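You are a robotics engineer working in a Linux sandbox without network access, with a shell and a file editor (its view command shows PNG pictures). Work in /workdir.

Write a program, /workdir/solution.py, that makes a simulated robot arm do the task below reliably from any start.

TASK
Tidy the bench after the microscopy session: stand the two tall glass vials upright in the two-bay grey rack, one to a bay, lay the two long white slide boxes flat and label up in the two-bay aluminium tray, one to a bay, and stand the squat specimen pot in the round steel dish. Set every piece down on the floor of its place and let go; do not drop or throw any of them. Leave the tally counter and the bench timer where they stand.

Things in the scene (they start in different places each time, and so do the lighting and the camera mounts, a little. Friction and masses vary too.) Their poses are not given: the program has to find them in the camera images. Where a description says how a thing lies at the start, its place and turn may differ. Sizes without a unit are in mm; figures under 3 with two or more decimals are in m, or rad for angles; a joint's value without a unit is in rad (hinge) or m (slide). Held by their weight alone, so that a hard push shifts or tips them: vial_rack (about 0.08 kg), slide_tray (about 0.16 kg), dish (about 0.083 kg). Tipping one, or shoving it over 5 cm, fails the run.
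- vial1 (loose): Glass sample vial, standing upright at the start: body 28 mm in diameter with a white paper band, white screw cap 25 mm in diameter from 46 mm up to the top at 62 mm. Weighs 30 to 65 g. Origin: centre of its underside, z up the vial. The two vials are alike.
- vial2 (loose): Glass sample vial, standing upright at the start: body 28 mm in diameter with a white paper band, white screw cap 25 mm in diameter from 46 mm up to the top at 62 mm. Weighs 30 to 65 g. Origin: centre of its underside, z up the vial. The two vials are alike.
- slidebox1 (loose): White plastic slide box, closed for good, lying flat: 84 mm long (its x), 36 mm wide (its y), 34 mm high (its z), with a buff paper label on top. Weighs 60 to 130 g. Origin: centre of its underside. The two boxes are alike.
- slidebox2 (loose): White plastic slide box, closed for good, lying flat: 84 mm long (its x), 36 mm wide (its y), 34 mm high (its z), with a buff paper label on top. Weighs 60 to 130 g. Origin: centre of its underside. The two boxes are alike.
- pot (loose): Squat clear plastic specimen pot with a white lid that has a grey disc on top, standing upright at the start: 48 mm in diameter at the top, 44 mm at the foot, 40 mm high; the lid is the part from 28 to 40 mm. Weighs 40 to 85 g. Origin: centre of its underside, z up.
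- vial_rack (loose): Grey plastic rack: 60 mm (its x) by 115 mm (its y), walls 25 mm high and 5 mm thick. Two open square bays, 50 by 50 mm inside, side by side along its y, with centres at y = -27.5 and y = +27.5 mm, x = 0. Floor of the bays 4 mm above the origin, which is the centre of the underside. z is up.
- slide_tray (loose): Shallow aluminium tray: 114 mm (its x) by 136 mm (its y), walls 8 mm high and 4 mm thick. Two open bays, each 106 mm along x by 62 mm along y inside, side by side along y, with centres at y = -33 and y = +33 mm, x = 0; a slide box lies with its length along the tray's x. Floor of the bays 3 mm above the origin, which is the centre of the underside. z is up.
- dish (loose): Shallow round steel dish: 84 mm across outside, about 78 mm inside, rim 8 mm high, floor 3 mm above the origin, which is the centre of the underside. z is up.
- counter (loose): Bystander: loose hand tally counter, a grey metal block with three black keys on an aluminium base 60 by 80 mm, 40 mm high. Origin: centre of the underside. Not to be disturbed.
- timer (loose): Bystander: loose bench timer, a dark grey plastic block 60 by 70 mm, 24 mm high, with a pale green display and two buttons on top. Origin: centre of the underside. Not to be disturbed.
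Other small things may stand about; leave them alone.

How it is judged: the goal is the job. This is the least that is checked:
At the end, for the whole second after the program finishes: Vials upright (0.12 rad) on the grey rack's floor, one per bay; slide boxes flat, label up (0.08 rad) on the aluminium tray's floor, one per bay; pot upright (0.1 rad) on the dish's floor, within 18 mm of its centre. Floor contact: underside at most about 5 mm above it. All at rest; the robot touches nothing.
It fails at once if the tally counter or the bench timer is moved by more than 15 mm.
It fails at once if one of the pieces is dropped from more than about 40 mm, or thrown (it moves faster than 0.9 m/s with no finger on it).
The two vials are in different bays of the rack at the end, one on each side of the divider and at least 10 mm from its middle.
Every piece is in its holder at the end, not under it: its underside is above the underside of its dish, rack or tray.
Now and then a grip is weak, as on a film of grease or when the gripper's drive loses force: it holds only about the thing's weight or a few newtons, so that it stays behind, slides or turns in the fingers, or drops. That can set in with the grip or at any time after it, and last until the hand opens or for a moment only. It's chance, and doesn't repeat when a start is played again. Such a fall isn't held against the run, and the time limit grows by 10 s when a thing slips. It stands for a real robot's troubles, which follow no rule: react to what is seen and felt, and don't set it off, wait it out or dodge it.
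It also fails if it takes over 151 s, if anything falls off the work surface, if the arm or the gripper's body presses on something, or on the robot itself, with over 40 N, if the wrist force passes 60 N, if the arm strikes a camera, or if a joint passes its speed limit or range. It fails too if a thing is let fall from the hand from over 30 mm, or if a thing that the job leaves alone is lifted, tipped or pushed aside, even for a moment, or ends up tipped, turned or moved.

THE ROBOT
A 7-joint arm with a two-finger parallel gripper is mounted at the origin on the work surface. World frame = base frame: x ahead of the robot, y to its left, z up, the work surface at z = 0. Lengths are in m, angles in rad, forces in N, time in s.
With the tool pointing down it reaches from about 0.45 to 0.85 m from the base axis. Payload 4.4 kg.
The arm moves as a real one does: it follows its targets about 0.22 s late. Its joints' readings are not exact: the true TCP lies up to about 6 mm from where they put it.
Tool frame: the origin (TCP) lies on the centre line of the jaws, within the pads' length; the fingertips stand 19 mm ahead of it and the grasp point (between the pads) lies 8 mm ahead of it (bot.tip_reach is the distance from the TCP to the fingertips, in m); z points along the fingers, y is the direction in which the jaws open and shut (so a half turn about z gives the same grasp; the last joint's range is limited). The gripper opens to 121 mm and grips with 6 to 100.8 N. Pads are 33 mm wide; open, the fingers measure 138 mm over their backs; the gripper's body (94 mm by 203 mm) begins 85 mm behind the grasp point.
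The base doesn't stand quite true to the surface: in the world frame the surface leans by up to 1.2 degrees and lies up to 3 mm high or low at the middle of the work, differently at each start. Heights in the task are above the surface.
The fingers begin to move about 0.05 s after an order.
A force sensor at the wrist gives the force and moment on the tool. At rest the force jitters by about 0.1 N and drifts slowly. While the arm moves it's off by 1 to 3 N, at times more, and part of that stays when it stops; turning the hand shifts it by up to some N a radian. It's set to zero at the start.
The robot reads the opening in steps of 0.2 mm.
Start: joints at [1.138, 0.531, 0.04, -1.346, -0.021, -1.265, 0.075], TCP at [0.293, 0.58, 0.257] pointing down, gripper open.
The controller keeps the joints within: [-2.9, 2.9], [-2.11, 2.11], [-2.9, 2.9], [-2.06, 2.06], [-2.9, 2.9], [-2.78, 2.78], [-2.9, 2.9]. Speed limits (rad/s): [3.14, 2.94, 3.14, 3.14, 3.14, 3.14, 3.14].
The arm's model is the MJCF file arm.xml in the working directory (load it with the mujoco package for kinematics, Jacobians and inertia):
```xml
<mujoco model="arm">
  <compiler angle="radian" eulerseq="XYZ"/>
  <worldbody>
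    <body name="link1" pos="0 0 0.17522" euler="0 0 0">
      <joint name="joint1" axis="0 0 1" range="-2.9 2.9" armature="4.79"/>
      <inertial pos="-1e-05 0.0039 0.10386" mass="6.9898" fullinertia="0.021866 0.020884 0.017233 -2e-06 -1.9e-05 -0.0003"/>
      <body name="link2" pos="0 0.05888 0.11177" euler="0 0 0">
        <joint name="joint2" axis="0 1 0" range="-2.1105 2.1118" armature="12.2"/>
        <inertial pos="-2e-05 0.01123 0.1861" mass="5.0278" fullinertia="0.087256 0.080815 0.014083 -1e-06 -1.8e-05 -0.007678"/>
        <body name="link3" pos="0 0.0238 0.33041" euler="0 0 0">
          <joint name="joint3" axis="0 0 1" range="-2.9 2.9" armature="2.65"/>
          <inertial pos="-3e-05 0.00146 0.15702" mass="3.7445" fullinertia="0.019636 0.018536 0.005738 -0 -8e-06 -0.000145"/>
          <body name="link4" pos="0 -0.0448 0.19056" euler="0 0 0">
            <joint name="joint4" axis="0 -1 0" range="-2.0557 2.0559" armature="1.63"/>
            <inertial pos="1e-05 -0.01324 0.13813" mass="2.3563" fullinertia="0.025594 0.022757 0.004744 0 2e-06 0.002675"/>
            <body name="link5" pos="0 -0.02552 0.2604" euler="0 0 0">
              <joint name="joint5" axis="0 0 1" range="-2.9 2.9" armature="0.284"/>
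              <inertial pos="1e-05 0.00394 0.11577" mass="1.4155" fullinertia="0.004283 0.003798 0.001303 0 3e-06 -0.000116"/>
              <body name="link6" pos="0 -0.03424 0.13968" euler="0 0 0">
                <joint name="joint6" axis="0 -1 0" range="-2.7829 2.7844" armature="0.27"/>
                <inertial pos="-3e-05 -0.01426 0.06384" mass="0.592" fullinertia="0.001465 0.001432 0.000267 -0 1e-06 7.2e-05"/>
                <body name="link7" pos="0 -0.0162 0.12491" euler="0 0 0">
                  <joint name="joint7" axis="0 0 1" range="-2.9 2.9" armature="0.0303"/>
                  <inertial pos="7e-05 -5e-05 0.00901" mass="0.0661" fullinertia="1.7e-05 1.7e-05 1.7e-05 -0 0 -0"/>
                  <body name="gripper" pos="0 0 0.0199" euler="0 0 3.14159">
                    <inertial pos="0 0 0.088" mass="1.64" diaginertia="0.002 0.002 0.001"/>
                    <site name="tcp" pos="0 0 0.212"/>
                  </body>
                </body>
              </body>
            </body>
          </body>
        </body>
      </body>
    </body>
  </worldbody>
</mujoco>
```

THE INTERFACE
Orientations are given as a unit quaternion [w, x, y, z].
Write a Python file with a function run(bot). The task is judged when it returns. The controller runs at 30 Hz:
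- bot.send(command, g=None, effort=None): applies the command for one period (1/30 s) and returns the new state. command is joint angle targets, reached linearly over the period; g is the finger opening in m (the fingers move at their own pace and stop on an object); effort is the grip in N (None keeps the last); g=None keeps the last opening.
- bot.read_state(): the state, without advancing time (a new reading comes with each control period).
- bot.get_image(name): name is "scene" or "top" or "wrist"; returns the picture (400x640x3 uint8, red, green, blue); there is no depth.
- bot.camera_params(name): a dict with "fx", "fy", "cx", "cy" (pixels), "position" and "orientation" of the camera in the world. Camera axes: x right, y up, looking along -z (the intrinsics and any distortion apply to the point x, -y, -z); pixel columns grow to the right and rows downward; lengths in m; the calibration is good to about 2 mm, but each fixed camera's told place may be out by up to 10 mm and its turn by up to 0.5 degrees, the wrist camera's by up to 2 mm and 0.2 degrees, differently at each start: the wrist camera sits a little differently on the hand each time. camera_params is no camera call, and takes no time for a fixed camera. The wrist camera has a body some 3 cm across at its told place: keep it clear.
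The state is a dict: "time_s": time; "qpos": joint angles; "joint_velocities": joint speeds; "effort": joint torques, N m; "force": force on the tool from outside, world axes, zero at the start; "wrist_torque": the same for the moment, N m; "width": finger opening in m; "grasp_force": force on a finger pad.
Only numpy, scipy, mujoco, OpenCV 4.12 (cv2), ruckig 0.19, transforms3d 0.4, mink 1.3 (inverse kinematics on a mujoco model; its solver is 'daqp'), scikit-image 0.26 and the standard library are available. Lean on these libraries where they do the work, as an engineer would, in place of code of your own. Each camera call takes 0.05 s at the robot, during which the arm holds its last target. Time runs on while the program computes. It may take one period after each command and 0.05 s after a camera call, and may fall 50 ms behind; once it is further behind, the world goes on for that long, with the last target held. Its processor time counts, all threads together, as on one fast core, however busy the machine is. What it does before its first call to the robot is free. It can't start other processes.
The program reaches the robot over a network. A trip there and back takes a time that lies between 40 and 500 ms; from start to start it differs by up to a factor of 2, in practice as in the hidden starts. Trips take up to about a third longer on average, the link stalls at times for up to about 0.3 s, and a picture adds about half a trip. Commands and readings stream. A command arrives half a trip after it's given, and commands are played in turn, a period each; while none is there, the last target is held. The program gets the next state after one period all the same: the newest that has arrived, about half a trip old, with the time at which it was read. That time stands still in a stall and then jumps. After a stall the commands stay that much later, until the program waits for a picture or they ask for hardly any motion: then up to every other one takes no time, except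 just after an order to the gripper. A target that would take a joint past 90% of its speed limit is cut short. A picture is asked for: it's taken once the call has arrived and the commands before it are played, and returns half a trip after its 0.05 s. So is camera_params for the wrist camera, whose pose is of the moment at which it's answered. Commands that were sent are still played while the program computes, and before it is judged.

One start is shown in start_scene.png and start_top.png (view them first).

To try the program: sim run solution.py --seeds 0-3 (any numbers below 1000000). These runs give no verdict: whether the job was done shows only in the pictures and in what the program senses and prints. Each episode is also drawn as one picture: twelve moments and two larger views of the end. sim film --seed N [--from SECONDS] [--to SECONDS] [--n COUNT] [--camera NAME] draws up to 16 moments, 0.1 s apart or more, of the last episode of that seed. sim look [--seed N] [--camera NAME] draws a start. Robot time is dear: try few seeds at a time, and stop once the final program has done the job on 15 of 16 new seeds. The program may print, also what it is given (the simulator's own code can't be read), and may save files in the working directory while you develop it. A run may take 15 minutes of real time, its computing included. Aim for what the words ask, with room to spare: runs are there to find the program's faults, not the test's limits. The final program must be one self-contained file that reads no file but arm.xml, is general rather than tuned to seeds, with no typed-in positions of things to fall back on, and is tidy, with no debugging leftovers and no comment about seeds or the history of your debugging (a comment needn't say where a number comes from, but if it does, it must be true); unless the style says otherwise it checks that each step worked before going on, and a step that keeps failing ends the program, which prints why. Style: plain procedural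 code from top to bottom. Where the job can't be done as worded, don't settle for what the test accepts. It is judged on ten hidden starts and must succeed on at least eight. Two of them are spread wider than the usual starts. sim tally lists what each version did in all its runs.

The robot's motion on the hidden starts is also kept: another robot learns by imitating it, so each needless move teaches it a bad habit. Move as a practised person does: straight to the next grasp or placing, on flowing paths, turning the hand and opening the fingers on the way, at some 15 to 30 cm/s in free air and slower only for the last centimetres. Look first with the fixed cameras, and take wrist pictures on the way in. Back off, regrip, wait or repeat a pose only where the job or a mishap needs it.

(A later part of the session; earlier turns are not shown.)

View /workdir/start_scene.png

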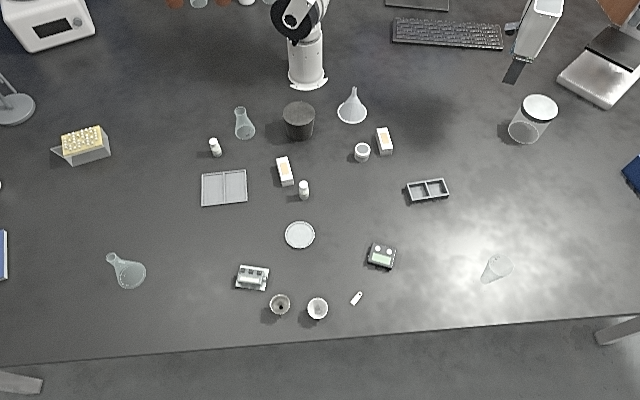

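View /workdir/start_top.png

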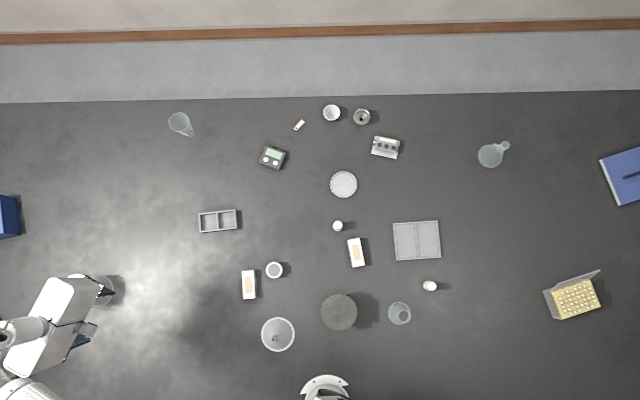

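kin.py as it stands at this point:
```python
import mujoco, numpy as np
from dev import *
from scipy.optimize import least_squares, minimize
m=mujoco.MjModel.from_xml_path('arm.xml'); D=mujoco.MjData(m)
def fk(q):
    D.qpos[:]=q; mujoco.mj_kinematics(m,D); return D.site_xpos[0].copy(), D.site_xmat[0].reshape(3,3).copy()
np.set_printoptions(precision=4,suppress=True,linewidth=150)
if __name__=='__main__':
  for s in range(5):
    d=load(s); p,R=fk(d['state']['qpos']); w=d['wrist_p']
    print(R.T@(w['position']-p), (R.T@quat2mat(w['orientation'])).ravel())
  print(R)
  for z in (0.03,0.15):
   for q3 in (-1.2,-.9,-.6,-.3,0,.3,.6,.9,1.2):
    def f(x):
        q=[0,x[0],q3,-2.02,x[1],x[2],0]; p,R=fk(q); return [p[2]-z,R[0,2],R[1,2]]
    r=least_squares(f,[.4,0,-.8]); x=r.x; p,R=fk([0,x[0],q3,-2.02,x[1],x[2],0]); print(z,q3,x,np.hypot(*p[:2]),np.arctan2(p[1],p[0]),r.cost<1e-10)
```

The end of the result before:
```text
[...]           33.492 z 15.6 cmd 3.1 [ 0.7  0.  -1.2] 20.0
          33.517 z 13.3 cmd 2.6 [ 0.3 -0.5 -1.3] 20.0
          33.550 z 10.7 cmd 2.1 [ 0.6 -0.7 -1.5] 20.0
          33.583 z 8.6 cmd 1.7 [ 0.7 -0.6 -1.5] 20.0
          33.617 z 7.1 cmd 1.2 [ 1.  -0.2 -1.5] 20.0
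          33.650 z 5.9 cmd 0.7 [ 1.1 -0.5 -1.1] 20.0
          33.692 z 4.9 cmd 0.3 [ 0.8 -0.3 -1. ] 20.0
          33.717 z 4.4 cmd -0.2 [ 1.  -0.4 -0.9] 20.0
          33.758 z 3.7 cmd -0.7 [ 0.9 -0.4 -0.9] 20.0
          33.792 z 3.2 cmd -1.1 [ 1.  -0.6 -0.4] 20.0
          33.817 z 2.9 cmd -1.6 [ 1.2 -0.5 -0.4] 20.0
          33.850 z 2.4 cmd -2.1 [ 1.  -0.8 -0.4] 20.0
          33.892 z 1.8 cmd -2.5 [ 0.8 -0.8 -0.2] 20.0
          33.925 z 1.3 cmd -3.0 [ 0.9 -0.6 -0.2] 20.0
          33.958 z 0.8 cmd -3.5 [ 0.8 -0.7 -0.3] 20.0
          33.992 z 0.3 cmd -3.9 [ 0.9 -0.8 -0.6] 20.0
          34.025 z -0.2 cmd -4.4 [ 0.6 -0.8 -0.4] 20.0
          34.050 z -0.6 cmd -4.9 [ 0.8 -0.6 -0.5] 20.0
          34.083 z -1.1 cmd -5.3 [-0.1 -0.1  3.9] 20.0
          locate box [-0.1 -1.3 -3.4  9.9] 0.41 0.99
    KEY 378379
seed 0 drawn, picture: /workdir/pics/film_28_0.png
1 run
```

View /workdir/pics/film_28_0.png

```bash
cd /workdir; cat > sheet.py <<'E'
import sys,pickle,cv2,numpy as np
L=pickle.load(open('data/run%s.pkl'%sys.argv[1],'rb')); ims=[]; t=0
for i,l in enumerate(L):
    if l[0]=='send': t=l[3]['time_s']
    if l[0]=='img' and l[1]=='wrist': im=l[2].copy()
    if l[0]=='view':
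        c=cv2.findContours(l[1]['clear'],cv2.RETR_LIST,cv2.CHAIN_APPROX_NONE)[0]; 
        k=im.copy(); cv2.drawContours(k,c,-1,(255,0,0),1); im=cv2.addWeighted(im,.7,k,.3,0)
        im=(cv2.resize(im[110:270,195:435],None,fx=2,fy=2,interpolation=cv2.INTER_CUBIC) if len(sys.argv)<3 else cv2.resize(im[:280,110:530],(480,320))); cv2.putText(im,'%.1f'%t,(5,20),0,.6,(255,255,0),1); ims.append(im)
while len(ims)%3: ims.append(ims[0]*0)
cv2.imwrite('a.png',np.vstack([np.hstack(ims[i:i+3]) for i in range(0,len(ims),3)])[...,::-1])
E
python sheet.py 0
cat > trace.py <<'E'
import sys,pickle,numpy as np
from kin import fk
L=pickle.load(open('data/run%s.pkl'%sys.argv[1],'rb')); a,b=map(float,sys.argv[2:4]); prev=None
for l in L:
    if l[0]=='send':
        s=l[3]; p,R=fk(s['qpos']); p=p+.008*R[:,2]
        if a<=s['time_s']<=b: print('%.3f'%s['time_s'],np.round(l[4][:3]*1e3,1),np.round(p*1e3,1),'v%.0f'%(np.linalg.norm(p-prev[0])/max(s['time_s']-prev[1],1e-3)*100),s['force'].round(1),s['wrist_torque'].round(2),'g %s w %.1f f %.1f'%(l[2] and round(l[2]*1e3),s['width']*1e3,s['grasp_force']))
        prev=p,s['time_s']
E
python trace.py 0 6.9 11
```

View /workdir/a.png

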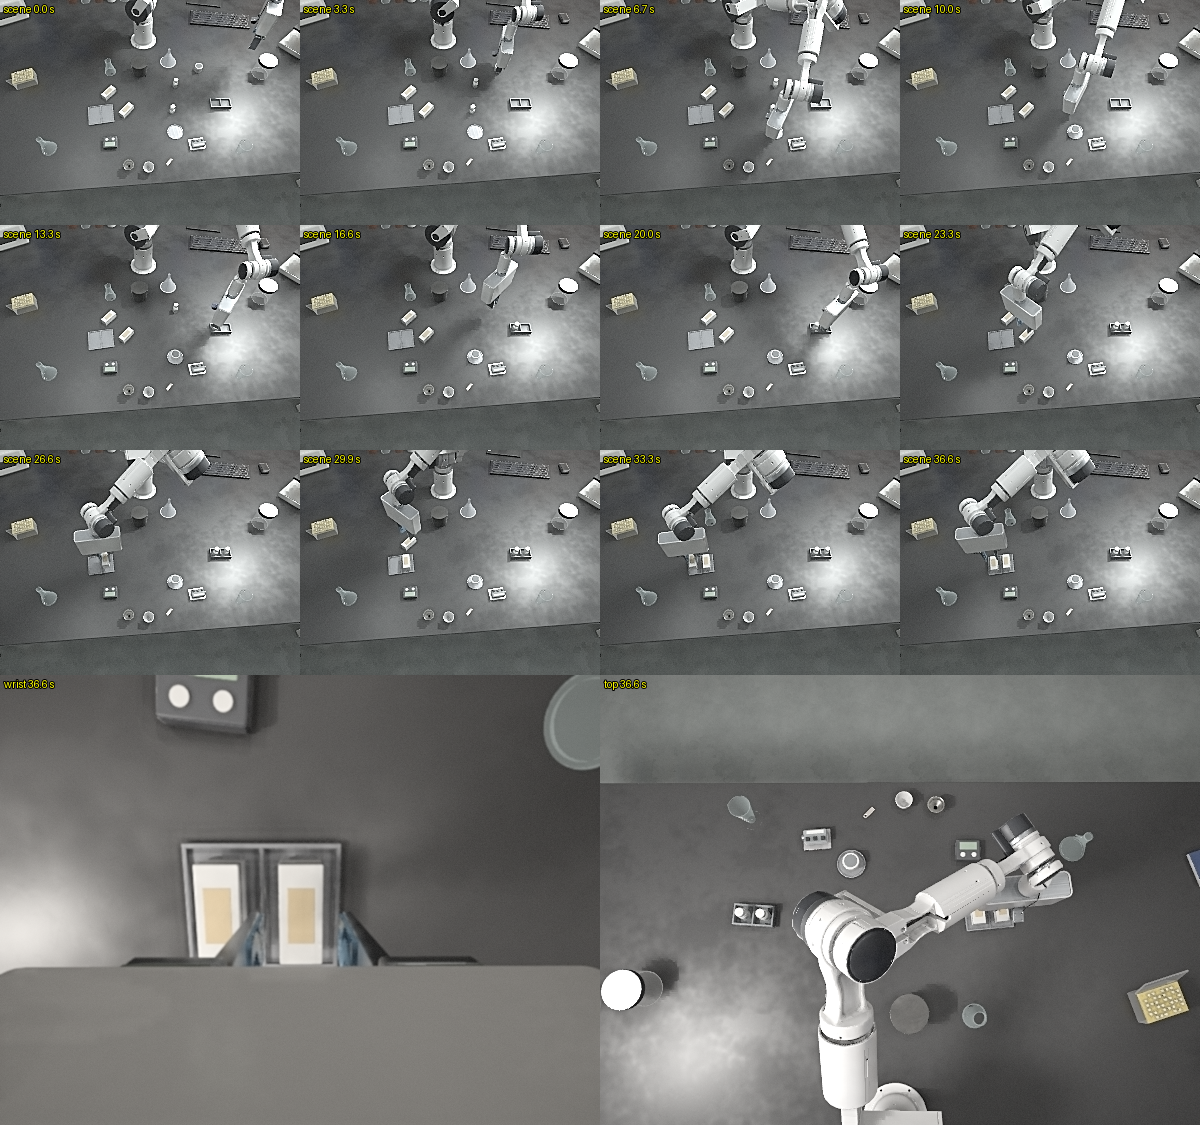

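```text
6.908 [698.2 128.4  37.3] [698.5 128.1  41.9] v1 [-0.3  0.4 -0.2] [ 0.   -0.01 -0.  ] g 0.0 w 47.4 f 20.0
6.933 [698.2 128.4  36.8] [698.5 128.1  41.6] v2 [-0.1  0.4 -0.2] [ 0.02 -0.    0.01] g 0.0 w 47.4 f 20.0
6.967 [698.2 128.4  36.4] [698.5 128.2  41. ] v2 [-0.3  0.2 -0.3] [ 0.   -0.01  0.01] g 0.0 w 47.4 f 20.0
7.008 [698.2 128.4  35.9] [698.5 128.2  40.7] v1 [-2.7  1.5 17.2] [ 0.25  0.58 -0.04] g 0.0 w 47.4 f 20.0
7.033 [698.2 128.4  35.9] [698.5 128.2  40.7] v0 [-2.8  2.2 18.2] [ 0.45  0.64 -0.04] g 62 w 47.4 f 20.0
7.217 [698.2 128.4  35.9] [699.  128.2  38.4] v1 [ 0.   0.4 -0.2] [ 0.01 -0.03  0.  ] g 62 w 56.4 f 0.0
7.250 [698.2 128.4  36. ] [698.7 128.1  37.6] v3 [-0.1  0.3 -0.9] [-0.01 -0.01 -0.01] g 62 w 59.3 f 0.0
7.292 [698.2 128.4  36.3] [698.4 128.1  36.8] v2 [-0.2  0.1 -0.6] [-0.   -0.02 -0.  ] g 62 w 60.8 f 0.0
7.317 [698.2 128.4  37.1] [698.3 128.   36.4] v1 [ 0.1  0.1 -0.3] [ 0.   -0.01 -0.01] g 62 w 61.3 f 0.0
7.358 [698.2 128.4  38.7] [698.2 128.   36.1] v1 [ 0.1 -0.1 -0.3] [-0.02 -0.03  0.01] g 62 w 61.7 f 0.0
7.383 [698.2 128.4  41.1] [698.2 128.   36. ] v0 [ 0.1 -0.1 -0.2] [-0.   -0.02 -0.  ] g 62 w 61.9 f 0.0
7.425 [698.2 128.4  44.5] [698.2 128.   35.9] v0 [ 0.1 -0.  -0.3] [-0.   -0.04 -0.01] g 62 w 61.9 f 0.0
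7.458 [698.2 128.4  48.7] [698.2 128.   35.9] v0 [0.1 0.  0.1] [-0.01 -0.03  0.01] g 62 w 62.0 f 0.0
7.492 [698.2 128.4  53.9] [698.2 128.   35.9] v0 [ 0.1 -0.  -0.1] [-0.01 -0.03 -0.  ] g 62 w 62.0 f 0.0
7.508 [698.2 128.4  59.8] [698.2 128.   35.9] v0 [ 0.   0.1 -0.5] [-0.02 -0.03  0.  ] g 62 w 62.0 f 0.0
7.550 [697.9 128.4  66.2] [698.2 128.   36.3] v1 [ 0.7  0.4 -0.8] [ 0.01 -0.08  0.01] g 62 w 62.0 f 0.0
7.592 [697.2 128.4  72.8] [697.9 127.7  37.5] v3 [ 0.2 -0.1 -1.5] [-0.03 -0.03  0.  ] g 62 w 62.0 f 0.0
7.617 [695.7 128.3  79.5] [697.6 127.7  38.7] v5 [-0.  -0.  -1.5] [-0.01 -0.01 -0.  ] g 50 w 62.0 f 0.0
7.650 [693.4 128.2  85.9] [697.3 127.7  41. ] v7 [-0.3 -0.3 -1.6] [-0.01 -0.01 -0.01] g 50 w 62.0 f 0.0
7.692 [690.2 128.1  91.8] [697.2 127.9  45.2] v10 [-0.3  0.4 -1.3] [-0.   -0.03 -0.  ] g 50 w 62.0 f 0.0
7.717 [686.2 128.   96.9] [697.3 128.   48.3] v12 [ 0.1  0.5 -1.6] [-0.   -0.03  0.01] g 50 w 61.9 f 0.0
7.750 [681.4 127.8 101.2] [697.3 128.2  53.1] v14 [-0.2  0.5 -0.9] [ 0.01 -0.04 -0.01] g 50 w 59.3 f 0.0
7.792 [675.7 127.6 104.5] [697.1 128.2  59.8] v16 [ 0.6  0.6 -0.6] [ 0.02 -0.08 -0.  ] g 50 w 54.5 f 0.0
7.825 [669.1 127.4 107. ] [696.5 128.2  65.7] v18 [ 0.9  0.5 -0.7] [-0.  -0.1 -0. ] g 50 w 52.2 f 0.0
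7.850 [661.7 127.2 108.6] [695.9 128.1  70.2] v18 [ 1.2 -0.  -0.3] [-0.02 -0.1  -0.01] g 50 w 51.2 f 0.0
7.883 [653.7 126.9 109.4] [694.7 128.1  76.4] v19 [1.2 0.6 0.8] [ 0.01 -0.12  0.01] g 50 w 50.7 f 0.0
7.925 [645.1 126.6 109.7] [692.2 128.1  83.8] v19 [1.2 1.  1.1] [-0.01 -0.14 -0.01] g 50 w 50.3 f 0.0
7.958 [636.3 126.3 109.7] [689.2 128.   89.1] v18 [1.  0.3 0.7] [-0.   -0.12  0.  ] g 50 w 50.1 f 0.0
7.975 [627.5 126.  109.7] [687.3 127.9  91.6] v18 [ 1.1 -0.1  0.7] [-0.02 -0.17  0.  ] g 50 w 50.1 f 0.0
8.017 [618.9 125.7 109.7] [681.5 127.8  97. ] v19 [ 0.9 -0.2  0.8] [ 0.   -0.12 -0.  ] g 50 w 50.0 f 0.0
8.058 [610.8 125.5 109.7] [674.7 127.6 101.4] v19 [1.1 0.4 0.6] [-0.01 -0.11  0.  ] g 50 w 50.0 f 0.0
8.092 [603.4 125.2 109.7] [668.6 127.4 104.1] v20 [0.9 0.5 1.2] [-0.02 -0.12  0.  ] g 50 w 50.0 f 0.0
8.108 [596.9 125.  109.7] [665.3 127.3 105.2] v21 [ 1.  -0.   1.3] [-0.01 -0.11 -0.01] g 50 w 50.0 f 0.0
8.150 [591.2 124.8 109.7] [656.5 127.1 107.4] v22 [ 0.1 -0.4  0.5] [-0.01 -0.08  0.01] g 50 w 50.0 f 0.0
8.183 [586.3 124.7 109.7] [649.  127.  108.6] v23 [0.4 0.5 0.6] [-0.02 -0.06  0.  ] g 50 w 50.0 f 0.0
8.217 [582.3 124.5 109.7] [641.1 126.8 109.6] v24 [-0.3  0.5  0.5] [-0.01 -0.02  0.  ] g 50 w 50.0 f 0.0
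8.258 [579.2 124.4 109.7] [631.3 126.7 110.4] v24 [ 0.4 -0.2  0.1] [-0.01 -0.    0.  ] g 50 w 50.0 f 0.0
8.292 [576.9 124.3 109.7] [623.6 126.7 110.9] v23 [ 0.1 -0.  -0. ] [-0.01  0.04  0.  ] g 50 w 50.0 f 0.0
8.325 [575.4 124.3 109.7] [616.2 126.7 111.3] v22 [-0.6 -1.1  0.6] [-0.02  0.05  0.  ] g 50 w 50.0 f 0.0
8.350 [574.6 124.3 109.7] [611.  126.7 111.5] v21 [-1.3 -0.7  0.5] [-0.01  0.07  0.  ] g 50 w 50.0 f 0.0
8.383 [574.3 124.3 109.7] [604.6 126.6 111.7] v19 [-1.3 -0.   0.6] [-0.    0.07 -0.  ] g 50 w 50.0 f 0.0
8.425 [574.3 124.3 109.7] [597.4 126.6 111.9] v17 [-1.1 -0.2  0.4] [-0.01  0.08 -0.02] g 50 w 50.0 f 0.0
8.600 [574.3 124.3 109.7] [579.8 126.2 111.9] v10 [-0.6 -0.1 -0.2] [-0.01  0.05 -0.01] g 50 w 50.0 f 0.0
8.633 [574.3 124.5 109.4] [578.5 126.  111.6] v4 [-0.5 -0.3 -0.4] [-0.01  0.03  0.01] g 50 w 50.0 f 0.0
8.675 [574.4 125.  108.7] [577.3 125.6 111.1] v3 [-0.3 -0.1 -0.2] [-0.01  0.02 -0.  ] g 50 w 50.0 f 0.0
8.700 [574.5 125.6 107.3] [576.8 125.4 110.8] v3 [-0.3 -0.1  0.1] [-0.    0.02 -0.01] g 50 w 50.0 f 0.0
8.733 [574.6 126.1 105. ] [576.2 125.1 110.5] v2 [0.2 0.1 0.1] [-0.01  0.   -0.01] g 50 w 50.0 f 0.0
8.775 [574.7 126.3 101.9] [575.7 124.8 110.1] v2 [ 0.4 -0.  -0.2] [-0.01 -0.02 -0.01] g 50 w 50.0 f 0.0
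8.800 [574.7 126.3  98. ] [575.5 124.7 109.9] v1 [ 0.1  0.1 -0.2] [-0.02 -0.01 -0.  ] g 50 w 50.0 f 0.0
8.842 [574.7 126.3  93.4] [575.3 124.5 109.7] v1 [-0.1  0.1  0.1] [-0. -0. -0.] g 50 w 50.0 f 0.0
8.867 [574.7 126.3  88.5] [575.2 124.4 109.5] v1 [-0.1  0.   0.3] [-0.02 -0.02 -0.01] g 50 w 50.0 f 0.0
8.892 [574.7 126.3  83.3] [575.2 124.5 109.2] v1 [-0.1 -0.3  0.7] [-0.03  0.   -0.  ] g 50 w 50.0 f 0.0
8.933 [574.7 126.3  78.2] [575.3 124.9 108. ] v3 [-0.5 -0.   1. ] [-0.02 -0.01 -0.01] g 50 w 50.0 f 0.0
8.967 [574.7 126.3  73. ] [575.3 125.3 106.4] v5 [-0.3 -0.5  1.4] [-0.01 -0.02  0.  ] g 50 w 50.0 f 0.0
9.008 [574.7 126.3  68.1] [575.4 125.7 103.5] v7 [-0.1  0.   1.5] [-0.01 -0.02 -0.  ] g 50 w 50.0 f 0.0
9.025 [574.7 126.3  63.5] [575.4 125.9 102. ] v9 [-0.2 -0.1  1.4] [-0.   -0.01  0.01] g 50 w 50.0 f 0.0
9.075 [574.7 126.3  59.6] [575.3 126.2  96.8] v11 [-0.1 -0.3  1.1] [-0.01 -0.02  0.01] g 50 w 50.0 f 0.0
9.108 [574.7 126.3  56.5] [575.2 126.4  92.6] v12 [-0.4 -0.1  0.5] [-0.   -0.02 -0.  ] g 50 w 50.0 f 0.0
9.142 [574.7 126.3  54.2] [575.  126.6  88.1] v13 [0.4 0.1 0.8] [-0.   -0.02 -0.  ] g 50 w 50.0 f 0.0
9.175 [574.7 126.3  52.8] [574.8 126.8  83.4] v14 [0.  0.  0.3] [ 0.01 -0.01 -0.01] g 50 w 50.0 f 0.0
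9.208 [574.7 126.3  52. ] [574.6 126.9  78.7] v14 [-0.5 -0.6 -0.5] [-0.01 -0.03 -0.01] g 50 w 50.0 f 0.0
9.233 [574.7 126.3  51.8] [574.4 127.1  75.1] v14 [-0.3  0.4 -0.5] [ 0.01 -0.01  0.  ] g 50 w 50.0 f 0.0
9.275 [574.7 126.3  51.7] [574.2 127.1  69.5] v13 [ 0.   0.3 -0.1] [ 0.01 -0.02  0.  ] g 50 w 50.0 f 0.0
9.308 [574.7 126.3  51.7] [574.1 127.1  65.5] v12 [-0.1 -0.2 -1. ] [ 0.01 -0.01  0.  ] g 50 w 50.0 f 0.0
9.333 [574.7 126.3  51.7] [573.9 127.   62.9] v11 [ 0.3  0.2 -1.1] [ 0.01 -0.01  0.  ] g 50 w 50.0 f 0.0
9.375 [574.7 126.3  51.7] [573.8 126.8  59.2] v9 [ 0.1  0.2 -0.9] [-0.01 -0.03 -0.  ] g 50 w 50.0 f 0.0
9.408 [574.7 126.3  51.7] [573.8 126.7  56.9] v7 [-0.4  0.  -0.5] [ 0.   -0.01  0.01] g 50 w 50.0 f 0.0
9.442 [574.7 126.3  51.7] [573.9 126.6  55.3] v5 [-0.4  0.2 -0.4] [-0.01 -0.01 -0.  ] g 0.0 w 50.0 f 0.0
9.450 [574.7 126.3  51.7] [573.9 126.6  55. ] v4 [-0.2  0.  -0.6] [-0.01 -0.    0.  ] g 0.0 w 50.0 f 0.0
9.450 [574.7 126.3  51.7] [573.9 126.6  55. ] v0 [-0.2  0.  -0.6] [-0.01 -0.    0.  ] g 0.0 w 50.0 f 0.0
9.533 [574.7 126.3  51.7] [574.2 126.6  53.2] v2 [ 0.3 -0.1 -0.5] [ 0.   -0.03 -0.  ] g 0.0 w 49.8 f 0.0
9.575 [574.7 126.3  51.7] [574.4 126.7  52.8] v1 [ 0.1 -0.  -0.3] [-0.01 -0.01  0.01] g 0.0 w 46.5 f 0.0
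9.600 [574.7 126.3  51.7] [574.5 126.7  52.7] v1 [ 0.1 -0.1  0.1] [-0.02 -0.02  0.02] g 0.0 w 43.4 f 0.0
9.642 [574.7 126.3  51.7] [574.7 126.8  52.6] v0 [ 0.2 -0.2 -0. ] [-0.01 -0.02 -0.01] g 0.0 w 37.3 f 0.0
9.667 [574.7 126.3  51.7] [574.7 126.8  52.6] v0 [-0.2 -0.2  0.1] [-0.01 -0.01 -0.  ] g 0.0 w 33.5 f 0.0
9.700 [574.7 126.3  51.7] [574.8 126.8  52.5] v0 [-1.3  0.6  0.5] [0.1  0.15 0.  ] g 0.0 w 28.2 f 0.1
9.742 [574.7 126.3  51.7] [574.8 126.7  52.5] v0 [-0.4  0.2  1.6] [0.07 0.07 0.  ] g 0.0 w 26.9 f 20.0
9.767 [574.7 126.3  51.8] [574.9 126.7  52.5] v0 [-0.4  0.1  1.6] [0.05 0.05 0.  ] g 0.0 w 26.9 f 20.0
9.808 [574.7 126.3  52. ] [574.9 126.7  52.5] v0 [-0.4  0.1  2.5] [0.11 0.07 0.01] g 0.0 w 26.9 f 20.0
9.833 [574.7 126.3  52.8] [574.9 126.6  52.5] v0 [-0.4  0.3  3.1] [ 0.11  0.08 -0.  ] g 0.0 w 26.9 f 20.0
9.867 [574.7 126.4  54.2] [574.9 126.6  52.5] v0 [-0.4  0.4  3.6] [ 0.15  0.08 -0.01] g 0.0 w 26.9 f 20.0
9.908 [574.6 126.7  56.4] [574.9 126.5  52.5] v0 [-0.5  0.6  4.6] [0.18 0.1  0.  ] g 0.0 w 26.9 f 20.0
9.942 [574.5 127.5  59.4] [574.9 126.5  52.5] v0 [-0.3  0.8  5.3] [0.22 0.11 0.01] g 0.0 w 26.9 f 20.0
9.967 [574.3 129.1  63.2] [574.9 126.5  52.5] v0 [-0.6  0.7  5.6] [ 0.23  0.11 -0.01] g 0.0 w 26.9 f 20.0
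10.000 [574.  131.5  67.7] [575.  126.5  52.5] v0 [-0.3  0.7  5.7] [ 0.24  0.08 -0.01] g 0.0 w 26.9 f 20.0
10.042 [573.6 134.8  72.7] [575.  126.5  52.5] v0 [-0.4  0.7  5.5] [0.21 0.08 0.  ] g 0.0 w 26.9 f 20.0
10.067 [573.  139.   77.9] [575.  126.5  52.5] v0 [-0.3  0.5  5.3] [ 0.21  0.08 -0.  ] g 0.0 w 26.9 f 20.0
10.092 [572.4 144.   83.1] [574.9 126.4  52.5] v0 [0.2 0.4 1. ] [ 0.1  -0.04 -0.01] g 0.0 w 26.9 f 20.0
10.133 [571.6 150.   88.1] [574.9 126.   53. ] v1 [ 0.9  0.2 -1.4] [ 0.02 -0.1   0.  ] g 0.0 w 26.9 f 20.0
10.175 [570.7 156.8  92.6] [574.4 125.5  54.2] v3 [ 0.1 -0.6 -1.7] [-0.1  -0.03  0.  ] g 0.0 w 26.9 f 20.0
10.208 [569.7 164.5  96.4] [573.9 125.5  56. ] v6 [-0.6 -0.8 -2.1] [-0.11  0.01  0.  ] g 0.0 w 26.9 f 20.0
10.233 [568.6 172.9  99.4] [573.7 126.   57.9] v8 [-0.6 -0.8 -1.8] [-0.13 -0.01  0.01] g 0.0 w 26.9 f 20.0
10.267 [567.5 181.8 101.6] [573.5 127.3  61. ] v10 [-0.5 -1.4 -2. ] [-0.13 -0.03  0.01] g 0.0 w 26.9 f 20.0
10.308 [566.3 191.  103. ] [573.3 130.1  65.8] v13 [-0.  -1.7 -1.4] [-0.14 -0.04 -0.01] g 0.0 w 26.9 f 20.0
10.342 [565.1 200.2 103.8] [573.2 133.2  70.1] v16 [-0.  -1.4 -1.5] [-0.13 -0.03  0.01] g 0.0 w 26.9 f 20.0
10.375 [563.9 209.5 104. ] [573.1 137.1  74.7] v18 [ 0.2 -1.3 -1. ] [-0.12 -0.05  0.01] g 0.0 w 26.9 f 20.0
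10.408 [562.7 218.7 104.1] [572.8 141.8  79.3] v20 [-0.4 -0.8 -0.2] [-0.14 -0.04  0.01] g 0.0 w 26.9 f 20.0
10.442 [561.5 227.9 104.1] [572.3 147.2  83.8] v21 [-0.1 -0.3 -0.2] [-0.11 -0.04  0.01] g 0.0 w 26.9 f 20.0
10.458 [560.3 237.1 104.1] [572.1 150.2  85.9] v22 [ 0.4 -0.9 -0.7] [-0.12 -0.04  0.  ] g 0.0 w 26.9 f 20.0
10.500 [559.1 246.4 104.1] [571.3 158.5  90.8] v23 [ 0.3 -1.4  0.8] [-0.11 -0.03  0.  ] g 0.0 w 26.9 f 20.0
10.533 [557.9 255.6 104.1] [570.6 165.8  94.1] v24 [ 0.5 -1.2  0.6] [-0.11 -0.03  0.02] g 0.0 w 26.9 f 20.0
10.575 [556.7 264.8 104.1] [569.5 175.7  97.5] v25 [ 0.1 -0.9  0.7] [-0.08 -0.03  0.  ] g 0.0 w 26.9 f 20.0
10.600 [555.5 274.  104.1] [568.8 182.   99.1] v26 [ 0.6 -0.9  0.4] [-0.06 -0.03 -0.01] g 0.0 w 26.9 f 20.0
10.642 [554.3 283.3 104.1] [567.5 192.7 101.1] v26 [ 0.7 -1.7 -0.4] [-0.05 -0.04 -0.  ] g 0.0 w 26.9 f 20.0
10.667 [553.1 292.5 104.1] [566.7 199.3 102.1] v27 [ 0.8 -0.8  0.9] [-0.03 -0.03 -0.  ] g 0.0 w 26.9 f 20.0
10.708 [551.9 301.7 104.1] [565.3 210.5 103.3] v27 [ 0.2 -0.8  0.6] [-0.03 -0.02  0.01] g 0.0 w 26.9 f 20.0
10.733 [550.7 310.9 104.1] [564.5 217.2 103.9] v27 [ 0.4 -0.7 -0.2] [-0.03 -0.03  0.  ] g 0.0 w 27.3 f 8.8
10.775 [549.6 320.1 104.1] [563.  228.6 104.6] v27 [-0.7 -0.8  0.2] [-0.02 -0.01 -0.  ] g 0.0 w 27.5 f 5.6
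10.800 [548.4 329.1 104.1] [562.1 235.4 104.8] v28 [-0.7 -1.  -0.2] [ 0.   -0.03 -0.  ] g 0.0 w 27.3 f 5.3
10.842 [547.3 337.5 104.1] [560.6 246.7 105.1] v27 [-0.2 -0.5 -1.1] [-0.01 -0.01 -0.01] g 0.0 w 26.5 f 20.0
10.875 [546.3 345.2 104.1] [559.4 255.7 105.2] v27 [-0.3 -0.5 -0.7] [-0.    0.01  0.  ] g 0.0 w 26.5 f 20.0
10.900 [545.4 352.  104.1] [558.5 262.4 105.3] v27 [ 0.7 -0.6 -0.8] [-0.02 -0.01  0.  ] g 0.0 w 26.5 f 20.0
10.933 [544.7 357.9 104.1] [557.3 271.5 105.4] v27 [ 0.3 -0.8 -1.1] [-0.02 -0.02 -0.  ] g 0.0 w 26.5 f 20.0
10.967 [544.  363.  104.1] [556.1 280.7 105.5] v28 [ 0.4  0.1 -0.9] [-0.01 -0.01 -0.01] g 0.0 w 26.5 f 20.0
```

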